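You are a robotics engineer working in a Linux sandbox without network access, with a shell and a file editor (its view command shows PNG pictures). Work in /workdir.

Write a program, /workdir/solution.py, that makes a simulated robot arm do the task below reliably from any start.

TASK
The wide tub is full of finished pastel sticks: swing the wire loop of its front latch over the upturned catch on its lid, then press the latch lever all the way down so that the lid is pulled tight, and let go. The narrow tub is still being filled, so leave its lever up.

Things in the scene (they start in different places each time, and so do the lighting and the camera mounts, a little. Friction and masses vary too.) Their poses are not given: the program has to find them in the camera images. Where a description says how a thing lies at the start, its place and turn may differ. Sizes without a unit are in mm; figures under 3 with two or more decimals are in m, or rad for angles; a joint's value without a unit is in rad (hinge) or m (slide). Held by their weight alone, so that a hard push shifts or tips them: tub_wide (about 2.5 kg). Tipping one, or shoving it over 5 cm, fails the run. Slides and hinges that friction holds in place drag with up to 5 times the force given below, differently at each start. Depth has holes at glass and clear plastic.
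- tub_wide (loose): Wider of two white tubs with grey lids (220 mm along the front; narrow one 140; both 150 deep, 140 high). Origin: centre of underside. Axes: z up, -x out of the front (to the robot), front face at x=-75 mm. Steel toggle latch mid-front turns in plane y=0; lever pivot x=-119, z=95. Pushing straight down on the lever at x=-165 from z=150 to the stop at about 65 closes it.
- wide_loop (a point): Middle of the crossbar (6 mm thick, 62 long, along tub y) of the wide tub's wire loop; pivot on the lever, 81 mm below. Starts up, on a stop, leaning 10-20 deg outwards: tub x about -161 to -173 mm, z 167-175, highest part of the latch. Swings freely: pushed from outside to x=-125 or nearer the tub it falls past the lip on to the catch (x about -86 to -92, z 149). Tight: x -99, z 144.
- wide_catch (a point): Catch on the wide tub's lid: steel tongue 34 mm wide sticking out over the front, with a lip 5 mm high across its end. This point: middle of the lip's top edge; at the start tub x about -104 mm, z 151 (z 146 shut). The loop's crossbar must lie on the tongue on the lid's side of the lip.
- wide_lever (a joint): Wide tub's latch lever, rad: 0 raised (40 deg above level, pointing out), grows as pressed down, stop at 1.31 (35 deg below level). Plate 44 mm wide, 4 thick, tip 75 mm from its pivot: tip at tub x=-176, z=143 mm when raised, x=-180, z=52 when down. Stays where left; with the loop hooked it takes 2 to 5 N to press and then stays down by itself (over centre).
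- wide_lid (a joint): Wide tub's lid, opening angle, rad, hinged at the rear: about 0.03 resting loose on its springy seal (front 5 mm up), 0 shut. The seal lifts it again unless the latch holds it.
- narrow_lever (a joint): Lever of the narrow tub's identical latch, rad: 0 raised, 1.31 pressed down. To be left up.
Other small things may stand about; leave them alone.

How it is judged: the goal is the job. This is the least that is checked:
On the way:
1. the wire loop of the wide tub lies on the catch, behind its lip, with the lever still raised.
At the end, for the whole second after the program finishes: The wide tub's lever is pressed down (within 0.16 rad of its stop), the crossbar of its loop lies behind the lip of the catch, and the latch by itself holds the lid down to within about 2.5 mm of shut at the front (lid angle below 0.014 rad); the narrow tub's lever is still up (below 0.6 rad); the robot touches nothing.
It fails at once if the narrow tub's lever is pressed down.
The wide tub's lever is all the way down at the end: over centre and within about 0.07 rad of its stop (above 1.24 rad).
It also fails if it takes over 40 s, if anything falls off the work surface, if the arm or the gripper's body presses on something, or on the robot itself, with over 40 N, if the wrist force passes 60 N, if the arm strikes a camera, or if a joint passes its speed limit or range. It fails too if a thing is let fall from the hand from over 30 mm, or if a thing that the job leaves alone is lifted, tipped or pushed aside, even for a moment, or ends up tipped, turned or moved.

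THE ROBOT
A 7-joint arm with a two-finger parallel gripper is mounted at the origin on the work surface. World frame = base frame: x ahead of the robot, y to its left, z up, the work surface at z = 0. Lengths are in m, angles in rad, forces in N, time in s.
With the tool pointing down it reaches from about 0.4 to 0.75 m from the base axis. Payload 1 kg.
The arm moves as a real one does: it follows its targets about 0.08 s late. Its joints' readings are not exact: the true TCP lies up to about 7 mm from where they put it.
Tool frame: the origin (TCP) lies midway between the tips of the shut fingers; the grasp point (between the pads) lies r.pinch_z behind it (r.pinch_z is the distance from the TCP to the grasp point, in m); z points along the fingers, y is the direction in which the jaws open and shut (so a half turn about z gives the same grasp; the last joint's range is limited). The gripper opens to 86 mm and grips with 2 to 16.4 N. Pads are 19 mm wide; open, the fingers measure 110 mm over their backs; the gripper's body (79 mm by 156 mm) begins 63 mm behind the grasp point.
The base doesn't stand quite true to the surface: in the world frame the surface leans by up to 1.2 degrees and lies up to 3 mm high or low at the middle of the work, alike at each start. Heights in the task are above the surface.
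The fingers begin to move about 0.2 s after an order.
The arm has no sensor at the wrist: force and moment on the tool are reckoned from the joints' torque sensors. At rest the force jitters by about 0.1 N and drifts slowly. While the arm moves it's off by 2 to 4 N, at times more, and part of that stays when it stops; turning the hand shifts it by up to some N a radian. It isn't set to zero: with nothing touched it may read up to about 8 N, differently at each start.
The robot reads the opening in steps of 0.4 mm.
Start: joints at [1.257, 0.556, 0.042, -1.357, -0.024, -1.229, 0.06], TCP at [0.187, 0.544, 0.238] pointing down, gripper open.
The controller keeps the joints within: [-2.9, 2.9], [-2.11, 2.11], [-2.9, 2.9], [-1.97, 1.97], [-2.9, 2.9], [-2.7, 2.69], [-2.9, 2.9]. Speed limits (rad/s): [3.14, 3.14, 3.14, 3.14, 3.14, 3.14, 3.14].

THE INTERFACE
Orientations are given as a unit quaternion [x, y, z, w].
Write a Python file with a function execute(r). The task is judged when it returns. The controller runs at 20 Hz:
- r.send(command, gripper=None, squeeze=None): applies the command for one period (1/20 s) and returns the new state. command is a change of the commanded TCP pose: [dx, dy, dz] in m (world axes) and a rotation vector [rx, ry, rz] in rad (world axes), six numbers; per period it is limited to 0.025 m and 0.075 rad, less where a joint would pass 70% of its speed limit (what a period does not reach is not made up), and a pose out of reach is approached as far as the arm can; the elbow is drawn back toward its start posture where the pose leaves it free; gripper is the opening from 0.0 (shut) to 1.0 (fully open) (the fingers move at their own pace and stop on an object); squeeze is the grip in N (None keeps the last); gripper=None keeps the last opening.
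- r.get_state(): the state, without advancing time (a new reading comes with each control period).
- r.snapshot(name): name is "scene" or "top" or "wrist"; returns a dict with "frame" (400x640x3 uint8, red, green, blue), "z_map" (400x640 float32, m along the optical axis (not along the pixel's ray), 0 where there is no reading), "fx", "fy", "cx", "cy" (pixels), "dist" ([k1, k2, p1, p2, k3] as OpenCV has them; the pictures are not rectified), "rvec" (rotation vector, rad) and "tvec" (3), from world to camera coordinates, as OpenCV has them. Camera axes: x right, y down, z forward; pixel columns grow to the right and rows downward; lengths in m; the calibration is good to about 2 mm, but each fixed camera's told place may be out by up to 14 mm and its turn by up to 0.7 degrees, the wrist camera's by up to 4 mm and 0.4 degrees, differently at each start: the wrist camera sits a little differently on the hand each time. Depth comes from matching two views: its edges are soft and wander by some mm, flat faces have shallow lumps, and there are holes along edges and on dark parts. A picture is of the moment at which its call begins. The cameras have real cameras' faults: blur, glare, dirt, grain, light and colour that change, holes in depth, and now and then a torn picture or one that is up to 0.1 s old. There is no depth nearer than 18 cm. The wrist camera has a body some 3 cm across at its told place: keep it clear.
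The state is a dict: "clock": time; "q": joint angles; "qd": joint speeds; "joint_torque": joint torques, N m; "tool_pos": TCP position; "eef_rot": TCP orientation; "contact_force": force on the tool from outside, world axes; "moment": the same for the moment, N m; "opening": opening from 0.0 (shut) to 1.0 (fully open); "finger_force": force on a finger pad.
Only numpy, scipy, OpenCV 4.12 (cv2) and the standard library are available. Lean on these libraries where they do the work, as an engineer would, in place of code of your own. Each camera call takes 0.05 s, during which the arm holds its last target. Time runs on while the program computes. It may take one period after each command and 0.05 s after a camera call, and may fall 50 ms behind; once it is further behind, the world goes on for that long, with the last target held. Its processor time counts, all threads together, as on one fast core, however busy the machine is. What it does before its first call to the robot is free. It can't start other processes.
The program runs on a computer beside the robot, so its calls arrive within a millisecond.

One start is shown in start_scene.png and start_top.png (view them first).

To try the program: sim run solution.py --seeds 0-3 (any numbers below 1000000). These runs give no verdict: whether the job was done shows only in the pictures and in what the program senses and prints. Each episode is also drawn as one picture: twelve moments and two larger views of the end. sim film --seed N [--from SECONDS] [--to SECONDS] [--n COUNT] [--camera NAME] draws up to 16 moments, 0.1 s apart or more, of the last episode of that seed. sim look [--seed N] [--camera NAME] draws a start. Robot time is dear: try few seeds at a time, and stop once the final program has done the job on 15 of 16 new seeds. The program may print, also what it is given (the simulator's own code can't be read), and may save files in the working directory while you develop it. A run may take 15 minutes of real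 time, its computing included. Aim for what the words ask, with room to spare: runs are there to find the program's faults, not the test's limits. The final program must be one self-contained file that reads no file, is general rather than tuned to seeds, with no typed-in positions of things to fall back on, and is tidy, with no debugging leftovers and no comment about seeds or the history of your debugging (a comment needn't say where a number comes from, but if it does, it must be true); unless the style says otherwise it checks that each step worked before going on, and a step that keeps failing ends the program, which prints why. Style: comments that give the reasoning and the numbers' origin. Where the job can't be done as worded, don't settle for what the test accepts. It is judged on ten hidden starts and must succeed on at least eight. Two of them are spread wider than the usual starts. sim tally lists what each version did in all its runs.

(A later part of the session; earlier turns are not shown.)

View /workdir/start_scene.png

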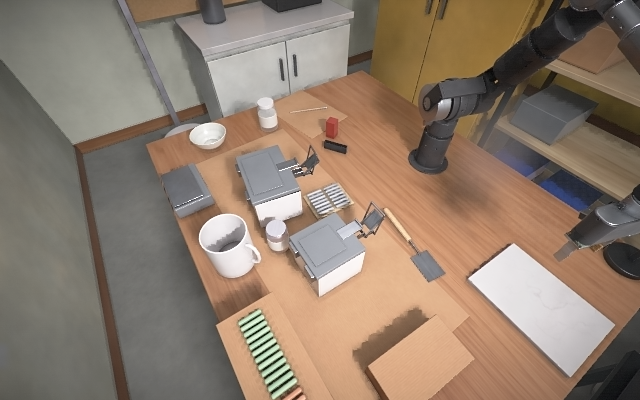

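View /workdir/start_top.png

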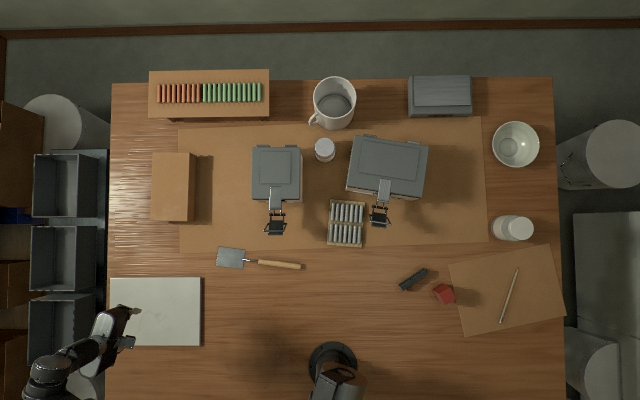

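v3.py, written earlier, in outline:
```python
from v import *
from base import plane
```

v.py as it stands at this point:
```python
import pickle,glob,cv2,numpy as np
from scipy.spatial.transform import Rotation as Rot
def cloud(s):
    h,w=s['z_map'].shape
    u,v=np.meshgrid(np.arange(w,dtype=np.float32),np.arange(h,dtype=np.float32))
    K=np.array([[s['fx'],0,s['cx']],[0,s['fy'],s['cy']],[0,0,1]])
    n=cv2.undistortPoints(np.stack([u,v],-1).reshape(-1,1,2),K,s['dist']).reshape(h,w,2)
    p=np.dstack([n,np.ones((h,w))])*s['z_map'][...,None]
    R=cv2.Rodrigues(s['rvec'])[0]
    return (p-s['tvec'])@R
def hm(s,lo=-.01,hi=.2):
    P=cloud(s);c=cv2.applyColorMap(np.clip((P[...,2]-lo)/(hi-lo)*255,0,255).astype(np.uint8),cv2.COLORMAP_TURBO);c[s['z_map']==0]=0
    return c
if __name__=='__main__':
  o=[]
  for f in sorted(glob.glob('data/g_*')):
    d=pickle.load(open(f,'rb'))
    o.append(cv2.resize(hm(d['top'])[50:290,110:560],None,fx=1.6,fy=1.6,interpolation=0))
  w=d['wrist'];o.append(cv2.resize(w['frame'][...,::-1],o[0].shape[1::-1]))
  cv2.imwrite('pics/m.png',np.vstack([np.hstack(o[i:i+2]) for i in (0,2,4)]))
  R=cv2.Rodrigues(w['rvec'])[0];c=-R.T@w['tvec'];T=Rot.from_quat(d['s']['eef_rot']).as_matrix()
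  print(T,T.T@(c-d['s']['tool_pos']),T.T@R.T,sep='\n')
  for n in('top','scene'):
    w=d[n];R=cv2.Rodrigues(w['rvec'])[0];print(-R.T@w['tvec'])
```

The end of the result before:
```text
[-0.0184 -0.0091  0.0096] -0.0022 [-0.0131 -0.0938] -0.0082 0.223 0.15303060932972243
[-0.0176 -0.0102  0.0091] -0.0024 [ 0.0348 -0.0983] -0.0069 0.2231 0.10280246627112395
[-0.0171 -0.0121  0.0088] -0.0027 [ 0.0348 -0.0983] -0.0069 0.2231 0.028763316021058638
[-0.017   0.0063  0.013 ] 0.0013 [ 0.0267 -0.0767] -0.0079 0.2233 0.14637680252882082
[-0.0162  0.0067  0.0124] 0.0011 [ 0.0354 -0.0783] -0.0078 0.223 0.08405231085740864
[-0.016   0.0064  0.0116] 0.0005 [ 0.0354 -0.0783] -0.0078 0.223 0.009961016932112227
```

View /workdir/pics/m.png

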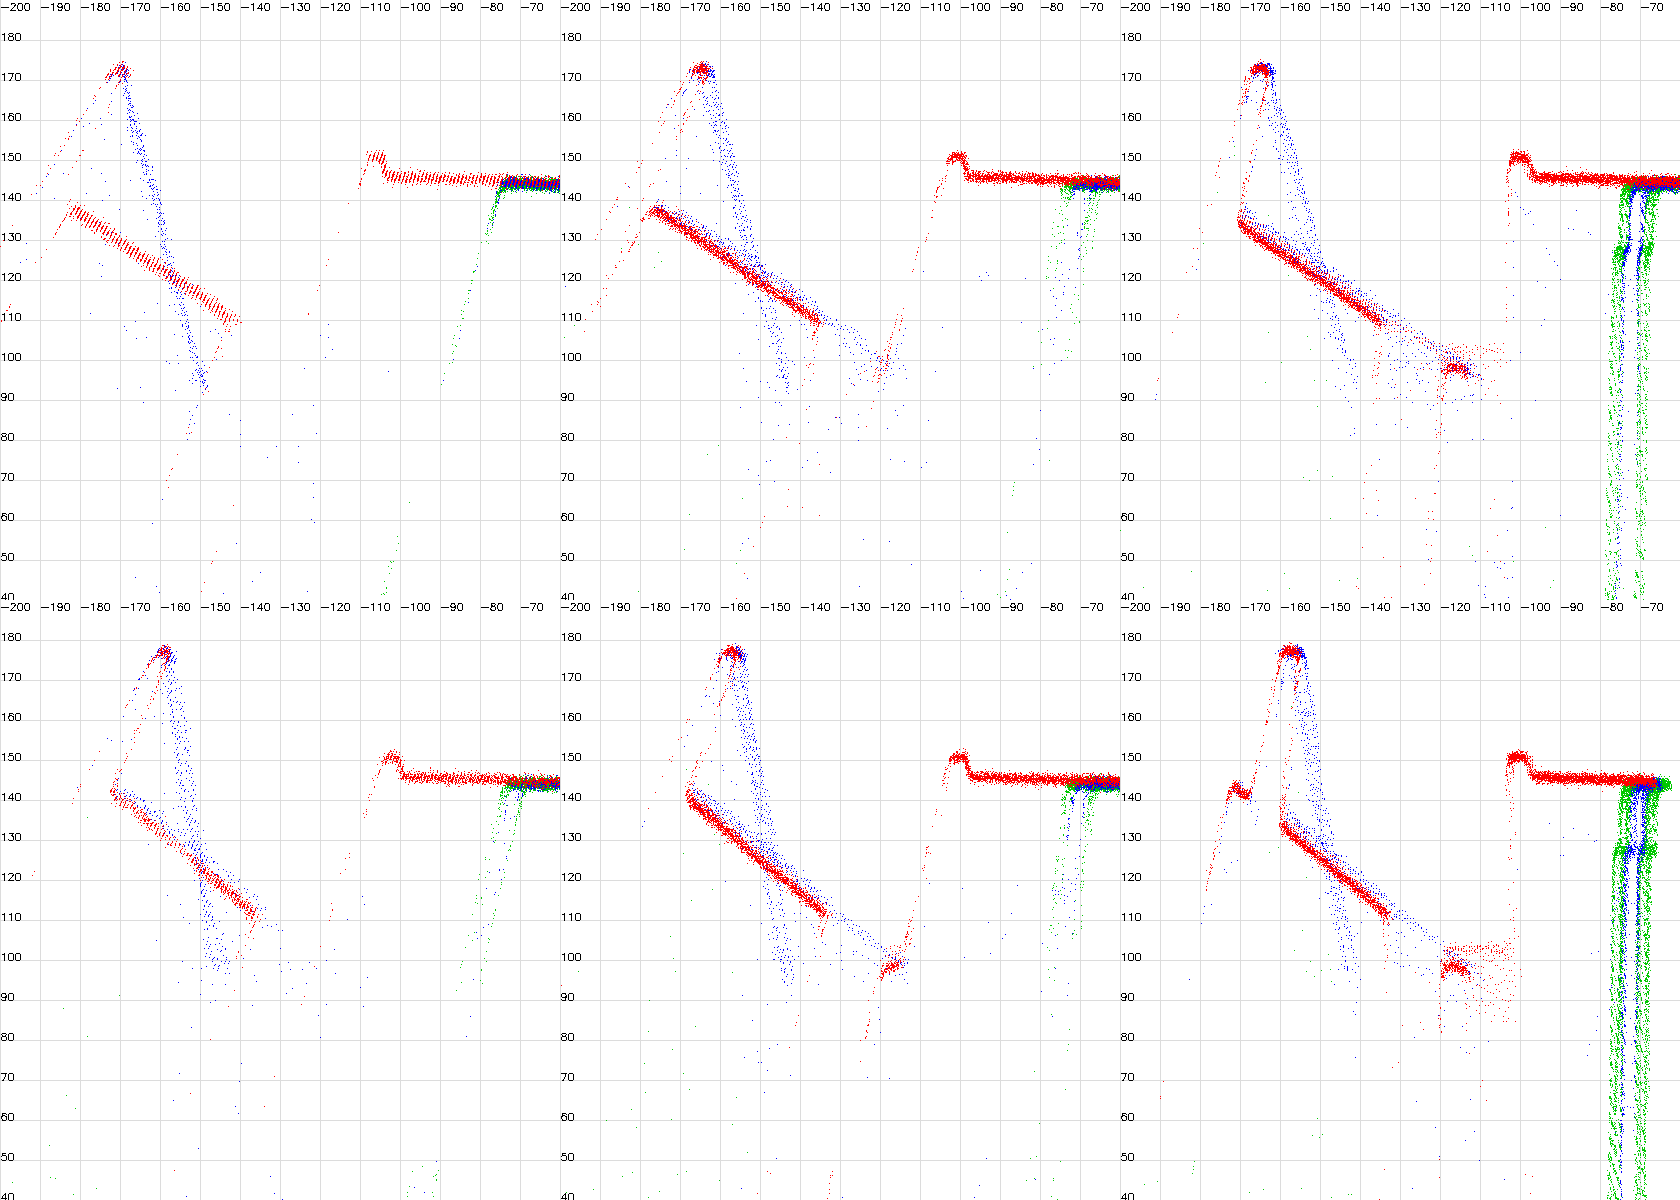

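```bash
cd /workdir; cat > solution.py <<'E'
"""Latch the wide tub: swing its wire loop on to the catch, then press its lever down.

The shut fingers serve as one pusher; nothing is grasped. A fixed camera finds the
wide tub roughly. The wrist camera then measures it from close by, which cancels most
of the arm's own position error, and checks the latch after every step.

Lengths are in m, angles in rad, forces in N. The tub frame is the task's: origin under
the tub's middle, z up, -x out of the front, the latch turning in the plane y = 0.
"""
from dataclasses import dataclass

import cv2
import numpy as np
from scipy.spatial.transform import Rotation
from scipy.stats import theilslopes

PERIOD = 0.05

# From the task's description.
HALF_DEPTH, HALF_WIDTH, TUB_HEIGHT = 0.075, 0.110, 0.140
PIVOT_X, PIVOT_Z = -0.119, 0.095
LEVER_RISE = np.radians(40)     # the lever's slope above level at joint value 0
LEVER_STOP = 1.31
LEVER_DOWN = 1.24               # the least that counts as all the way down
PLATE_HALF_THICKNESS = 0.002
LIP_X = -0.104
BAR_RADIUS = 0.003
BAR_OUTERMOST_X = -0.173
BAR_FALLS_X = -0.125            # pushed this far, the loop falls on to the catch
PRESS_X = -0.165
LID_GAP_SHUT = 0.0025
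FINGER_HALF_WIDTH = 0.0095

# Measured in wrist pictures: depth shows the 220 mm lid 223 mm wide.
EDGE_SPREAD = 0.0015

# Fingertip height for swinging the loop: about midway between the raised lever's
# tip (145 mm) and the crossbar (167 mm or more), and above the lip (151 mm).
SWEEP_Z = 0.157
# Fingertip height that clears the top of the upright loop (178 mm) by over 20 mm.
CLEAR_Z = 0.200

# TCP places (tub frame) from which the wrist camera sees the lid's front and the whole
# latch past the shut fingers, beyond its 18 cm blind range. y = -20 mm puts the
# off-centre camera over the latch. The far view allows for the fixed cameras' error;
# the spare near views shift the glare, which makes holes in the depth of the steel.
FAR_VIEWS = [(-0.150, -0.02, 0.30), (-0.110, -0.02, 0.33)]
NEAR_VIEWS = [(-0.165, -0.02, 0.25), (-0.160, 0.025, 0.26), (-0.160, -0.065, 0.26)]

STOP_FORCE = 9.0
JAM_FORCE = 14.0

ATTEMPTS = 3


class Failure(Exception):
    """A step could not be done; the message says why."""


# ------------------------------------------------------------------ perception

@dataclass
class Tub:
    """Pose of the tub frame in the world."""
    origin: np.ndarray
    turn: Rotation

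    @classmethod
    def standing(cls, surface, xy, yaw):
        """A tub upright on the plane z = surface . (x, y, 1)."""
        lean = Rotation.from_rotvec([surface[1], -surface[0], 0])
        return cls(np.r_[xy, surface @ np.r_[xy, 1]], lean * Rotation.from_euler("z", yaw))

    @property
    def yaw(self):
        ahead = self.turn.apply([1, 0, 0])
        return np.arctan2(ahead[1], ahead[0])

    @property
    def tool_turn(self):
        """Fingers down, jaws along the crossbar, wrist camera above the lid."""
        return self.turn * Rotation.from_euler("x", np.pi)

    def to_world(self, point):
        return self.origin + self.turn.apply(point)

    def from_world(self, points):
        return (points - self.origin) @ self.turn.as_matrix()


@dataclass
class Latch:
    """What one wrist picture tells."""
    tub: Tub
    lever: float      # joint value, 0 = raised
    bar_x: float      # the crossbar's axis in the tub frame
    bar_z: float
    lid_gap: float    # the lid's front above its shut height

    @property
    def hooked(self):
        # On the tongue the bar's axis is at z = 149 mm (loose) to 144 mm (tight).
        return self.bar_x > LIP_X and 0.139 < self.bar_z < 0.154

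    @property
    def shut(self):
        return self.hooked and self.lever > LEVER_DOWN and self.lid_gap < LID_GAP_SHUT

    def __str__(self):
        return (f"lever {self.lever:.2f} rad, crossbar x {1e3 * self.bar_x:.0f} "
                f"z {1e3 * self.bar_z:.0f} mm, lid gap {1e3 * self.lid_gap:.1f} mm")


def between(values, low, high):
    return (values > low) & (values < high)


def world_points(shot):
    """The valid depth pixels of a snapshot as world points."""
    rows, cols = np.nonzero(shot["z_map"] > 0)
    if len(rows) == 0:
        return np.empty((0, 3))
    lens = np.array([[shot["fx"], 0, shot["cx"]], [0, shot["fy"], shot["cy"]], [0, 0, 1]])
    pixels = np.c_[cols, rows].astype(np.float32)[:, None]
    rays = cv2.undistortPoints(pixels, lens, np.asarray(shot["dist"]))[:, 0]
    points = np.c_[rays, np.ones(len(rays))] * shot["z_map"][rows, cols, None]
    return (points - shot["tvec"]) @ Rotation.from_rotvec(shot["rvec"]).as_matrix()


def fit_surface(points):
    """The work surface as z = (a, b, c) . (x, y, 1), or None if it is not seen."""
    low = points[np.abs(points[:, 2]) < 0.04][::10]
    if len(low) < 300:
        return None
    design = np.c_[low[:, :2], np.ones(len(low))]
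    surface = np.array([0, 0, np.median(low[:, 2])])
    for band in (0.020, 0.012, 0.008, 0.005, 0.004):    # narrowing sheds the clutter
        near = np.abs(low[:, 2] - design @ surface) < band
        surface = np.linalg.lstsq(design[near], low[near, 2], rcond=None)[0]
    return surface


def plan_view(xy, low, high, cell):
    """Occupancy image of points (rows along x, columns along y), pinholes closed."""
    shape = np.round(np.subtract(high, low) / cell).astype(int)
    counts = np.histogram2d(*xy.T, bins=shape, range=np.c_[low, high])[0]
    return cv2.morphologyEx((counts > 0).astype(np.uint8), cv2.MORPH_CLOSE, np.ones((3, 3)))


def match_wide_lid(points):
    """Rough pose of the wide tub from a fixed camera's points, or None."""
    low, high, cell = np.array([0.15, -0.70]), np.array([0.95, 0.70]), 0.005
    points = points[between(points[:, :2], low, high).all(axis=1)]
    surface = fit_surface(points)
    if surface is None:
        return None
    height = points[:, 2] - points[:, :2] @ surface[:2] - surface[2]
    lid_high = between(height, TUB_HEIGHT - 0.010, TUB_HEIGHT + 0.025)
    image = plan_view(points[lid_high, :2], low, high, cell).astype(np.float32)

    # Score: the filled share of the lid's rectangle less that of a ring around it. The
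    # narrow lid fills only 140/220 = 0.64 of the rectangle, so 0.72 rules it out.
    # The front faces the robot, so half a turn of yaws is enough.
    best_score, best = 0.72, None
    x, y = np.mgrid[-36:37, -36:37] * cell
    for yaw in np.radians(np.arange(-87, 91, 3)):
        cos, sin = np.cos(yaw), np.sin(yaw)
        outside = np.maximum(np.abs(x * cos + y * sin) - HALF_DEPTH,
                             np.abs(y * cos - x * sin) - HALF_WIDTH)
        lid, ring = outside < 0, between(outside, 0.005, 0.030)
        kernel = (lid / lid.sum() - ring / ring.sum()).astype(np.float32)
        scores = cv2.filter2D(image, -1, kernel, borderType=cv2.BORDER_CONSTANT)
        _, score, _, (col, row) = cv2.minMaxLoc(scores)
        if score > best_score:
            centre = low + cell * (np.array([row, col]) + 0.5)
            best_score, best = score, Tub.standing(surface, centre, yaw)
    return best


def fit_lid_edges(points, guess):
    """Exact pose of the tub from its lid's front and side edges, or None."""
    surface = fit_surface(points)
    if surface is None:
        return None
    guess = Tub.standing(surface, guess.origin[:2], guess.yaw)
    local = guess.from_world(points)
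    low, high, cell = np.array([-0.14, -0.18]), np.array([0.10, 0.18]), 0.001
    top = between(local[:, 2], TUB_HEIGHT - 0.004, TUB_HEIGHT + 0.014)
    image = plan_view(local[top, :2], low, high, cell)
    # Opening drops stray edge pixels and wires; the largest blob left is the lid.
    image = cv2.morphologyEx(image, cv2.MORPH_OPEN, np.ones((7, 7)))
    count, labels, stats, centres = cv2.connectedComponentsWithStats(image)
    if count < 2:
        return None
    label = 1 + np.argmax(stats[1:, cv2.CC_STAT_AREA])
    lid = labels == label

    # Front edge: the first filled cell of each column clear of the loop and the corners.
    cols = np.flatnonzero(lid.any(axis=0))
    cols = cols[between(np.abs(cols - centres[label, 0]) * cell, 0.040, 0.095)]
    if len(cols) < 60:
        return None
    edge_x, edge_y = low[0] + cell * lid.argmax(axis=0)[cols], low[1] + cell * (cols + 0.5)
    skew = -np.arctan(theilslopes(edge_x, edge_y)[0])
    axes = Rotation.from_euler("z", skew).as_matrix()[:2, :2]
    front = np.median(np.c_[edge_x, edge_y] @ axes[:, 0]) + EDGE_SPREAD

    # Side edges: the ends of a strip just behind the front edge.
    x, y = ((low + cell * (np.argwhere(lid) + 0.5)) @ axes).T
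    strip = y[between(x - front, 0.003, 0.025)]
    if len(strip) < 1000:
        return None
    right, left = np.percentile(strip, [0.5, 99.5])
    if abs(left - right - 2 * HALF_WIDTH) > 0.012:
        return None
    centre = axes @ [front + HALF_DEPTH, (left + right) / 2]
    return Tub.standing(surface, guess.to_world(np.r_[centre, 0])[:2], guess.yaw + skew)


def measure_latch(points, tub):
    """State of lever, loop and lid, or None if one of them is not seen well."""
    local = tub.from_world(points)
    x, y, z = local[between(local[:, 0], -0.205, -0.05) & between(local[:, 2], 0.04, 0.19)].T
    side = np.abs(y)

    # Lever: the bearing from the pivot of the plate's top face, taken along the plate's
    # middle and outside the pivot, where only the crossbar (further out) is above it.
    out, up = PIVOT_X - x, z - PIVOT_Z
    radius = np.hypot(out, up)
    plate = (side < 0.017) & (out > 0.015) & between(radius, 0.035, 0.070)
    # Crossbar: the highest thing beside the tongue (17 mm half width; the bar has 31).
    ends = between(side, 0.021, 0.031)
    # Lid: its front rim, beside the latch.
    rim = between(side, 0.040, 0.100) & between(x, -0.070, -0.055)
    if plate.sum() < 150 or ends.sum() < 100 or rim.sum() < 200:
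        return None
    slope = np.median(np.arctan2(up[plate], out[plate]) - PLATE_HALF_THICKNESS / radius[plate])
    # The bar's two ends cover about 300 pixels; the highest 60 lie along its crown.
    crown = np.argsort(z[ends])[-60:]
    return Latch(tub, LEVER_RISE - slope, np.median(x[ends][crown]),
                 np.median(z[ends][crown]) - BAR_RADIUS, np.median(z[rim]) - TUB_HEIGHT)


# ---------------------------------------------------------------------- motion

class Arm:
    """Keeps the commanded TCP pose, as the robot only takes changes of it."""

    def __init__(self, robot):
        self.robot = robot
        self.state = robot.send(np.zeros(6), gripper=0.0, squeeze=16.0)
        self.settle()

    def settle(self):
        """Come to rest in free air and take the pose reached as the commanded one."""
        # Three quiet periods outlast the 0.1 s by which a picture may be old.
        quiet = 0
        for _ in range(20):
            before = self.state["tool_pos"]
            self.state = self.robot.send(np.zeros(6))
            quiet = quiet + 1 if np.linalg.norm(self.state["tool_pos"] - before) < 0.0003 else 0
            if quiet == 3:
                break
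        self.place = np.array(self.state["tool_pos"])
        self.turn = Rotation.from_quat(self.state["eef_rot"])

    def step(self, place, turn):
        spin = (turn * self.turn.inv()).as_rotvec()
        self.state = self.robot.send(np.r_[place - self.place, spin])
        self.place, self.turn = place, turn

    def follow(self, path, turn, seconds):
        """Run along path(0..1) with a soft start and stop, turning the tool meanwhile."""
        first = self.turn
        spin = (turn * first.inv()).as_rotvec()
        # A mean 0.8 rad/s peaks at 0.06 rad a period, under the limit of 0.075.
        count = int(np.ceil(max(seconds, np.linalg.norm(spin) / 0.8, 0.3) / PERIOD))
        for t in np.arange(1, count + 1) / count:
            share = t * t * (3 - 2 * t)
            self.step(path(share), Rotation.from_rotvec(share * spin) * first)
        self.settle()

    def move(self, tub, point, speed=0.15):
        """Go straight to a point of the tub frame."""
        goal = tub.to_world(point)
        for _ in range(ATTEMPTS):
            start, way = self.place, goal - self.place
            self.follow(lambda s: start + s * way, tub.tool_turn, np.linalg.norm(way) / speed)
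            miss = np.linalg.norm(goal - self.place)
            if miss < 0.003:
                return
        raise Failure(f"the arm stays {1e3 * miss:.0f} mm short of {np.round(goal, 3)}")

    def swing(self, tub, point, speed=0.30):
        """Go round the base to a point of the tub frame: a chord would pass too near it."""
        start, goal = (np.array([np.hypot(x, y), np.arctan2(y, x), z])
                       for x, y, z in (self.place, tub.to_world(point)))

        def path(share):
            radius, bearing, z = start + share * (goal - start)
            return np.array([radius * np.cos(bearing), radius * np.sin(bearing), z])

        length = np.linalg.norm((goal - start) * [1, max(start[0], goal[0]), 1])
        self.follow(path, tub.tool_turn, length / speed)


# ------------------------------------------------------------------------ steps

def find_tub(arm):
    """Locate the wide tub and bring the hand above its latch."""
    for camera in ("top", "scene") * 2:
        rough = match_wide_lid(world_points(arm.robot.snapshot(camera)))
        if rough:
            break
    else:
        raise Failure("the fixed cameras show no lid of the wide tub's size")
    for view in FAR_VIEWS:
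        arm.swing(rough, view)
        tub = fit_lid_edges(world_points(arm.robot.snapshot("wrist")), rough)
        if tub:
            return tub
    raise Failure("the wrist camera does not confirm a 220 mm wide lid")


def inspect(arm, tub):
    """Measure the tub afresh (it is loose) and its latch."""
    for view in NEAR_VIEWS:
        arm.move(tub, view)
        points = world_points(arm.robot.snapshot("wrist"))
        found = fit_lid_edges(points, tub)
        latch = found and measure_latch(points, found)
        if latch:
            return latch
    raise Failure("the wrist camera cannot make out the latch")


def swing_loop(arm, latch, extra):
    """Come down outside the crossbar and push it over, `extra` past its tipping place."""
    reach = BAR_RADIUS + FINGER_HALF_WIDTH
    outside = min(latch.bar_x, BAR_OUTERMOST_X) - reach - 0.012
    inside = BAR_FALLS_X - reach + extra
    arm.move(latch.tub, (outside, 0, CLEAR_Z))
    arm.move(latch.tub, (outside, 0, SWEEP_Z), speed=0.08)
    arm.move(latch.tub, (inside, 0, SWEEP_Z), speed=0.045)
    arm.move(latch.tub, (inside - 0.010, 0, CLEAR_Z))


def press_lever(arm, latch):
    tub = latch.tub
    droop = LEVER_STOP - LEVER_RISE
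    stop_z = (PIVOT_Z - (PIVOT_X - PRESS_X - FINGER_HALF_WIDTH) * np.tan(droop)
              + PLATE_HALF_THICKNESS / np.cos(droop))
    z = SWEEP_Z
    arm.move(tub, (PRESS_X, 0, z))
    idle = arm.state["contact_force"][2]
    while z > stop_z - 0.015:
        z -= PERIOD * (0.04 if z > stop_z + 0.010 else 0.008)
        arm.step(tub.to_world((PRESS_X, 0, z)), tub.tool_turn)
        if arm.state["contact_force"][2] - idle > (JAM_FORCE if z > stop_z + 0.006 else STOP_FORCE):
            break
    arm.move(tub, (PRESS_X - 0.010, 0, SWEEP_Z), speed=0.10)


def execute(r):
    arm = Arm(r)
    try:
        latch = inspect(arm, find_tub(arm))
        print(latch)
        swing_loop(arm, latch, 0.010)
        latch = inspect(arm, latch.tub)
        print(latch)
        if latch.hooked:
            press_lever(arm, latch)
            print(inspect(arm, latch.tub))
    except Failure as failure:
        print(f"Stopped: {failure}")
E
cat > dbg_tail.py <<'E'

import pickle
_exec=execute;_ml=measure_latch;LOG=dict(st=[],shots=[],latch=[])
def measure_latch(p,t):
    l=_ml(p,t);LOG['latch'].append((LOG['st'][-1][0]['clock'],t.origin,t.turn.as_matrix(),len(LOG['shots'])-1))
    print('  t=%.1f'%LOG['st'][-1][0]['clock'],(t.origin*1e3).round(1),round(np.degrees(t.yaw),2),l);return l
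class Spy:
    def __init__(s,r):s.r=r
    def get_state(s):return s.r.get_state()
    def send(s,c,**k):
        st=s.r.send(c,**k);LOG['st'].append((st,np.array(c)));return st
    def snapshot(s,n):
        x=s.r.snapshot(n);LOG['shots'].append(x);return x
def execute(r):
    try:_exec(Spy(r))
    finally:
        n='data/r_%d.pkl'%int(abs(LOG['shots'][0]['tvec'][0])*1e7);print(n);pickle.dump(LOG,open(n,'wb'))
E
cat > v4.py <<'E'
from v3 import *
import sys
rows=[]
for f in sys.argv[1:]:
    L=pickle.load(open(f,'rb'));a=[];b=[]
    for t,o,R,i in L['latch'][-3:]:
        s=L['shots'][i];a.append(side((cloud(s)[s['z_map']>0]-o)@R,4));b.append(np.hstack([s['frame'][:280,190:470,::-1],hm(s,.04,.19)[:280,190:470]]))
    while len(a)<3:a.append(a[-1]*0);b.append(b[-1]*0)
    rows+=[np.hstack(a),np.hstack(b)]
cv2.imwrite('pics/m.png',np.vstack(rows))
E
cat > f.py <<'E'
import pickle,sys,numpy as np
np.set_printoptions(suppress=True,precision=1)
L=pickle.load(open(sys.argv[1],'rb'));t,o,R,i=L['latch'][1]
for k,(st,c) in enumerate(L['st']):
    p=(st['tool_pos']-o)@R*1e3
    if p[2]<165 and (k%4==0 or p[2]<80):print('%.2f'%st['clock'],p,st['contact_force']@R,'%.1f'%(c[2]*1e3))
E
cat solution.py dbg_tail.py > dbg.py; sim run dbg.py --seeds 1-2; python3 v4.py data/r_*; python3 f.py data/r_429380.pkl
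```

View /workdir/pics/m.png

```text
seed 1: ran (22.44 s, 0.14 s of it while the program computed)
  peaks (forces smoothed over 0.04 s; joint_speed as a share of its limit): {'wrist_N': 10.6, 'joint_speed': 0.23}
  printed:
      t=6.8 [ 582.7 -292.9    1.2] 15.42 lever 0.05 rad, crossbar x -163 z 175 mm, lid gap 3.8 mm
    lever 0.05 rad, crossbar x -163 z 175 mm, lid gap 3.8 mm
      t=13.3 [ 582.1 -292.5    1.1] 15.42 lever 0.04 rad, crossbar x -89 z 149 mm, lid gap 3.6 mm
    lever 0.04 rad, crossbar x -89 z 149 mm, lid gap 3.6 mm
      t=21.1 [ 582.5 -291.9    1.1] 15.43 lever 1.28 rad, crossbar x -102 z 144 mm, lid gap -0.2 mm
    lever 1.28 rad, crossbar x -102 z 144 mm, lid gap -0.2 mm
    data/r_429380.pkl
seed 2: ran (20.79 s, 0.14 s of it while the program computed)
  peaks (forces smoothed over 0.04 s; joint_speed as a share of its limit): {'wrist_N': 11.71, 'joint_speed': 0.19}
  printed:
      t=5.0 [557.9 119.   -2.2] -14.32 lever 0.14 rad, crossbar x -171 z 170 mm, lid gap 3.7 mm
    lever 0.14 rad, crossbar x -171 z 170 mm, lid gap 3.7 mm
      t=11.7 [557.5 119.6  -2.3] -14.33 lever 0.13 rad, crossbar x -91 z 149 mm, lid gap 3.6 mm
    lever 0.13 rad, crossbar x -91 z 149 mm, lid gap 3.6 mm
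      t=19.4 [557.2 120.3  -2.3] -14.34 lever 1.30 rad, crossbar x -101 z 143 mm, lid gap -0.3 mm
    lever 1.30 rad, crossbar x -101 z 143 mm, lid gap -0.3 mm
    data/r_22690.pkl
seed 1 drawn, picture: /workdir/pics/film_9_1.png
seed 2 drawn, picture: /workdir/pics/film_9_2.png
2 run
8.74 [-197.2   -0.3  161.3] [-3.8 -0.7  0.2] -2.4
8.94 [-196.7   -0.6  156.9] [-5.1 -0.6  1.3] 0.0
9.14 [-196.3   -0.5  156.7] [-4.7 -1.3  1. ] 0.0
9.34 [-196.8   -0.3  156.1] [-4.8 -0.9  0.9] 0.0
9.54 [-196.2    0.1  155.9] [-4.7 -0.5  0.8] -0.0
9.74 [-191.6   -0.9  157.5] [-5.2 -0.6  2. ] -0.0
9.94 [-178.5   -0.6  157.3] [-6.  -0.8 -0.2] -0.0
10.14 [-164.7   -0.4  157.2] [-4.2 -1.5  1.3] -0.0
10.34 [-151.    -0.4  157.3] [-4.5 -1.   0.5] -0.0
10.54 [-139.1   -0.4  157.5] [-4.5  0.1  0. ] -0.0
10.74 [-130.5   -0.5  157.6] [-3.9 -1.5  0.5] -0.0
10.94 [-127.    -0.5  157.7] [-3.5 -1.   0.3] 0.0
11.14 [-127.5    0.7  157.9] [-3.6 -1.7 -0.9] 7.8
14.19 [-164.3   -2.3  159.4] [-3.8 -0.6  1.1] 0.0
14.39 [-164.6   -0.8  158. ] [-5.  -0.7  0.3] 0.0
14.59 [-164.8   -0.3  157.2] [-4.5 -0.2  0.2] 0.0
14.79 [-165.1    0.4  151.3] [-4.5 -1.   0.4] -2.0
14.99 [-165.2    0.3  143.1] [-4.5 -1.1  0.9] -2.0
15.19 [-165.6   -0.7  137. ] [-5.6 -0.4  6.8] -2.0
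15.39 [-166.8   -1.3  129.2] [-6.3 -0.4  6.8] -2.0
15.59 [-168.1   -1.6  121.1] [-7.8 -0.8  6.3] -2.0
15.79 [-169.6   -1.8  112.9] [-9.  -0.1  6.4] -2.0
15.99 [-171.1   -1.9  104.8] [-11.1  -0.7   7. ] -2.0
16.19 [-172.    -2.    96.7] [-11.3  -0.8   8.1] -2.0
16.39 [-171.6   -2.    89. ] [-10.7  -0.6   8. ] -2.0
16.59 [-170.1   -2.1   81.5] [-8.6 -0.4  7.2] -0.4
16.79 [-169.7   -2.1   80.2] [-9.2 -0.4  7.5] -0.4
16.84 [-169.5   -2.2   79.8] [-9.2 -0.1  7.6] -0.4
16.89 [-169.4   -2.1   79.4] [-8.8 -0.3  7.4] -0.4
16.94 [-169.2   -2.1   79. ] [-9.1 -0.3  7.3] -0.4
16.99 [-169.1   -2.1   78.6] [-9.2 -0.6  7.3] -0.4
17.04 [-169.    -2.1   78.2] [-9.2 -0.7  7.5] -0.4
17.09 [-168.8   -2.1   77.8] [-9.  -0.7  7.2] -0.4
17.14 [-168.6   -2.1   77.4] [-8.8 -0.2  7.5] -0.4
17.19 [-168.5   -2.1   77.1] [-8.4  0.3  7.3] -0.4
17.24 [-168.4   -2.2   76.7] [-8.3  0.3  7.3] -0.4
17.29 [-168.2   -2.2   76.3] [-8.4 -0.3  7.5] -0.4
17.34 [-168.    -2.2   75.9] [-8.  -0.4  6.6] -0.4
17.39 [-167.9   -2.2   75.5] [-7.6 -0.5  7.1] -0.4
17.44 [-167.7   -2.2   75.1] [-7.6 -0.4  7. ] -0.4
17.49 [-167.5   -2.2   74.7] [-7.2 -0.5  7.3] -0.4
17.54 [-167.3   -2.2   74.3] [-7.6 -0.4  7.2] -0.4
17.59 [-167.1   -2.2   74. ] [-6.9 -0.3  7.3] -0.4
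17.64 [-167.    -2.2   73.6] [-7.1 -0.2  7. ] -0.4
17.69 [-166.8   -2.2   73.2] [-6.9 -0.1  6.5] -0.4
17.74 [-166.6   -2.2   72.8] [-6.6  0.4  6.9] -0.4
17.79 [-166.4   -2.2   72.5] [-6.4  0.6  7.4] -0.4
17.84 [-166.2   -2.2   72.1] [-6.2  0.7  7.6] -0.4
17.89 [-166.    -2.2   71.7] [-6.1  0.6  7.8] -0.4
17.94 [-165.8   -2.2   71.3] [-6.3  0.4  7.8] -0.4
17.99 [-165.6   -2.2   71. ] [-6.5  0.5  7.5] -0.4
18.04 [-165.4   -2.2   70.6] [-6.3  0.5  7.5] -0.4
18.09 [-165.2   -2.2   70.3] [-6.   0.2  7.7] -0.4
18.14 [-165.1   -2.2   70. ] [-6.1 -0.1  9.4] -0.4
18.19 [-165.1   -2.3   70. ] [-6.   0.3 10.3] 0.8
18.24 [-165.1   -2.3   70. ] [-5.8  0.3 10.1] 2.3
18.29 [-165.1   -2.3   70. ] [-5.1 -0.6  9.1] 3.6
18.34 [-165.3   -2.    70.2] [-3.7 -3.3  3.8] 4.7
18.39 [-168.     2.6   70.9] [-4.5 -0.4 -0.1] 5.6
18.44 [-169.5    5.4   74.6] [-6.2  0.4 -1.3] 6.3
18.59 [-168.7    3.5   99. ] [-3.8 -0.7 -0.3] 7.4
18.79 [-171.1    3.4  129.3] [-4.2 -1.2 -0.5] 6.3
18.99 [-173.7    1.8  152. ] [-4.3 -2.   1.1] 2.3
19.19 [-175.5    1.   156.2] [-4.5 -1.3  0.2] 0.0
19.39 [-176.     0.6  156.2] [-3.2 -1.7 -0.4] 0.0
19.59 [-176.     0.1  156.7] [-4.1 -2.  -0.3] 0.0
```

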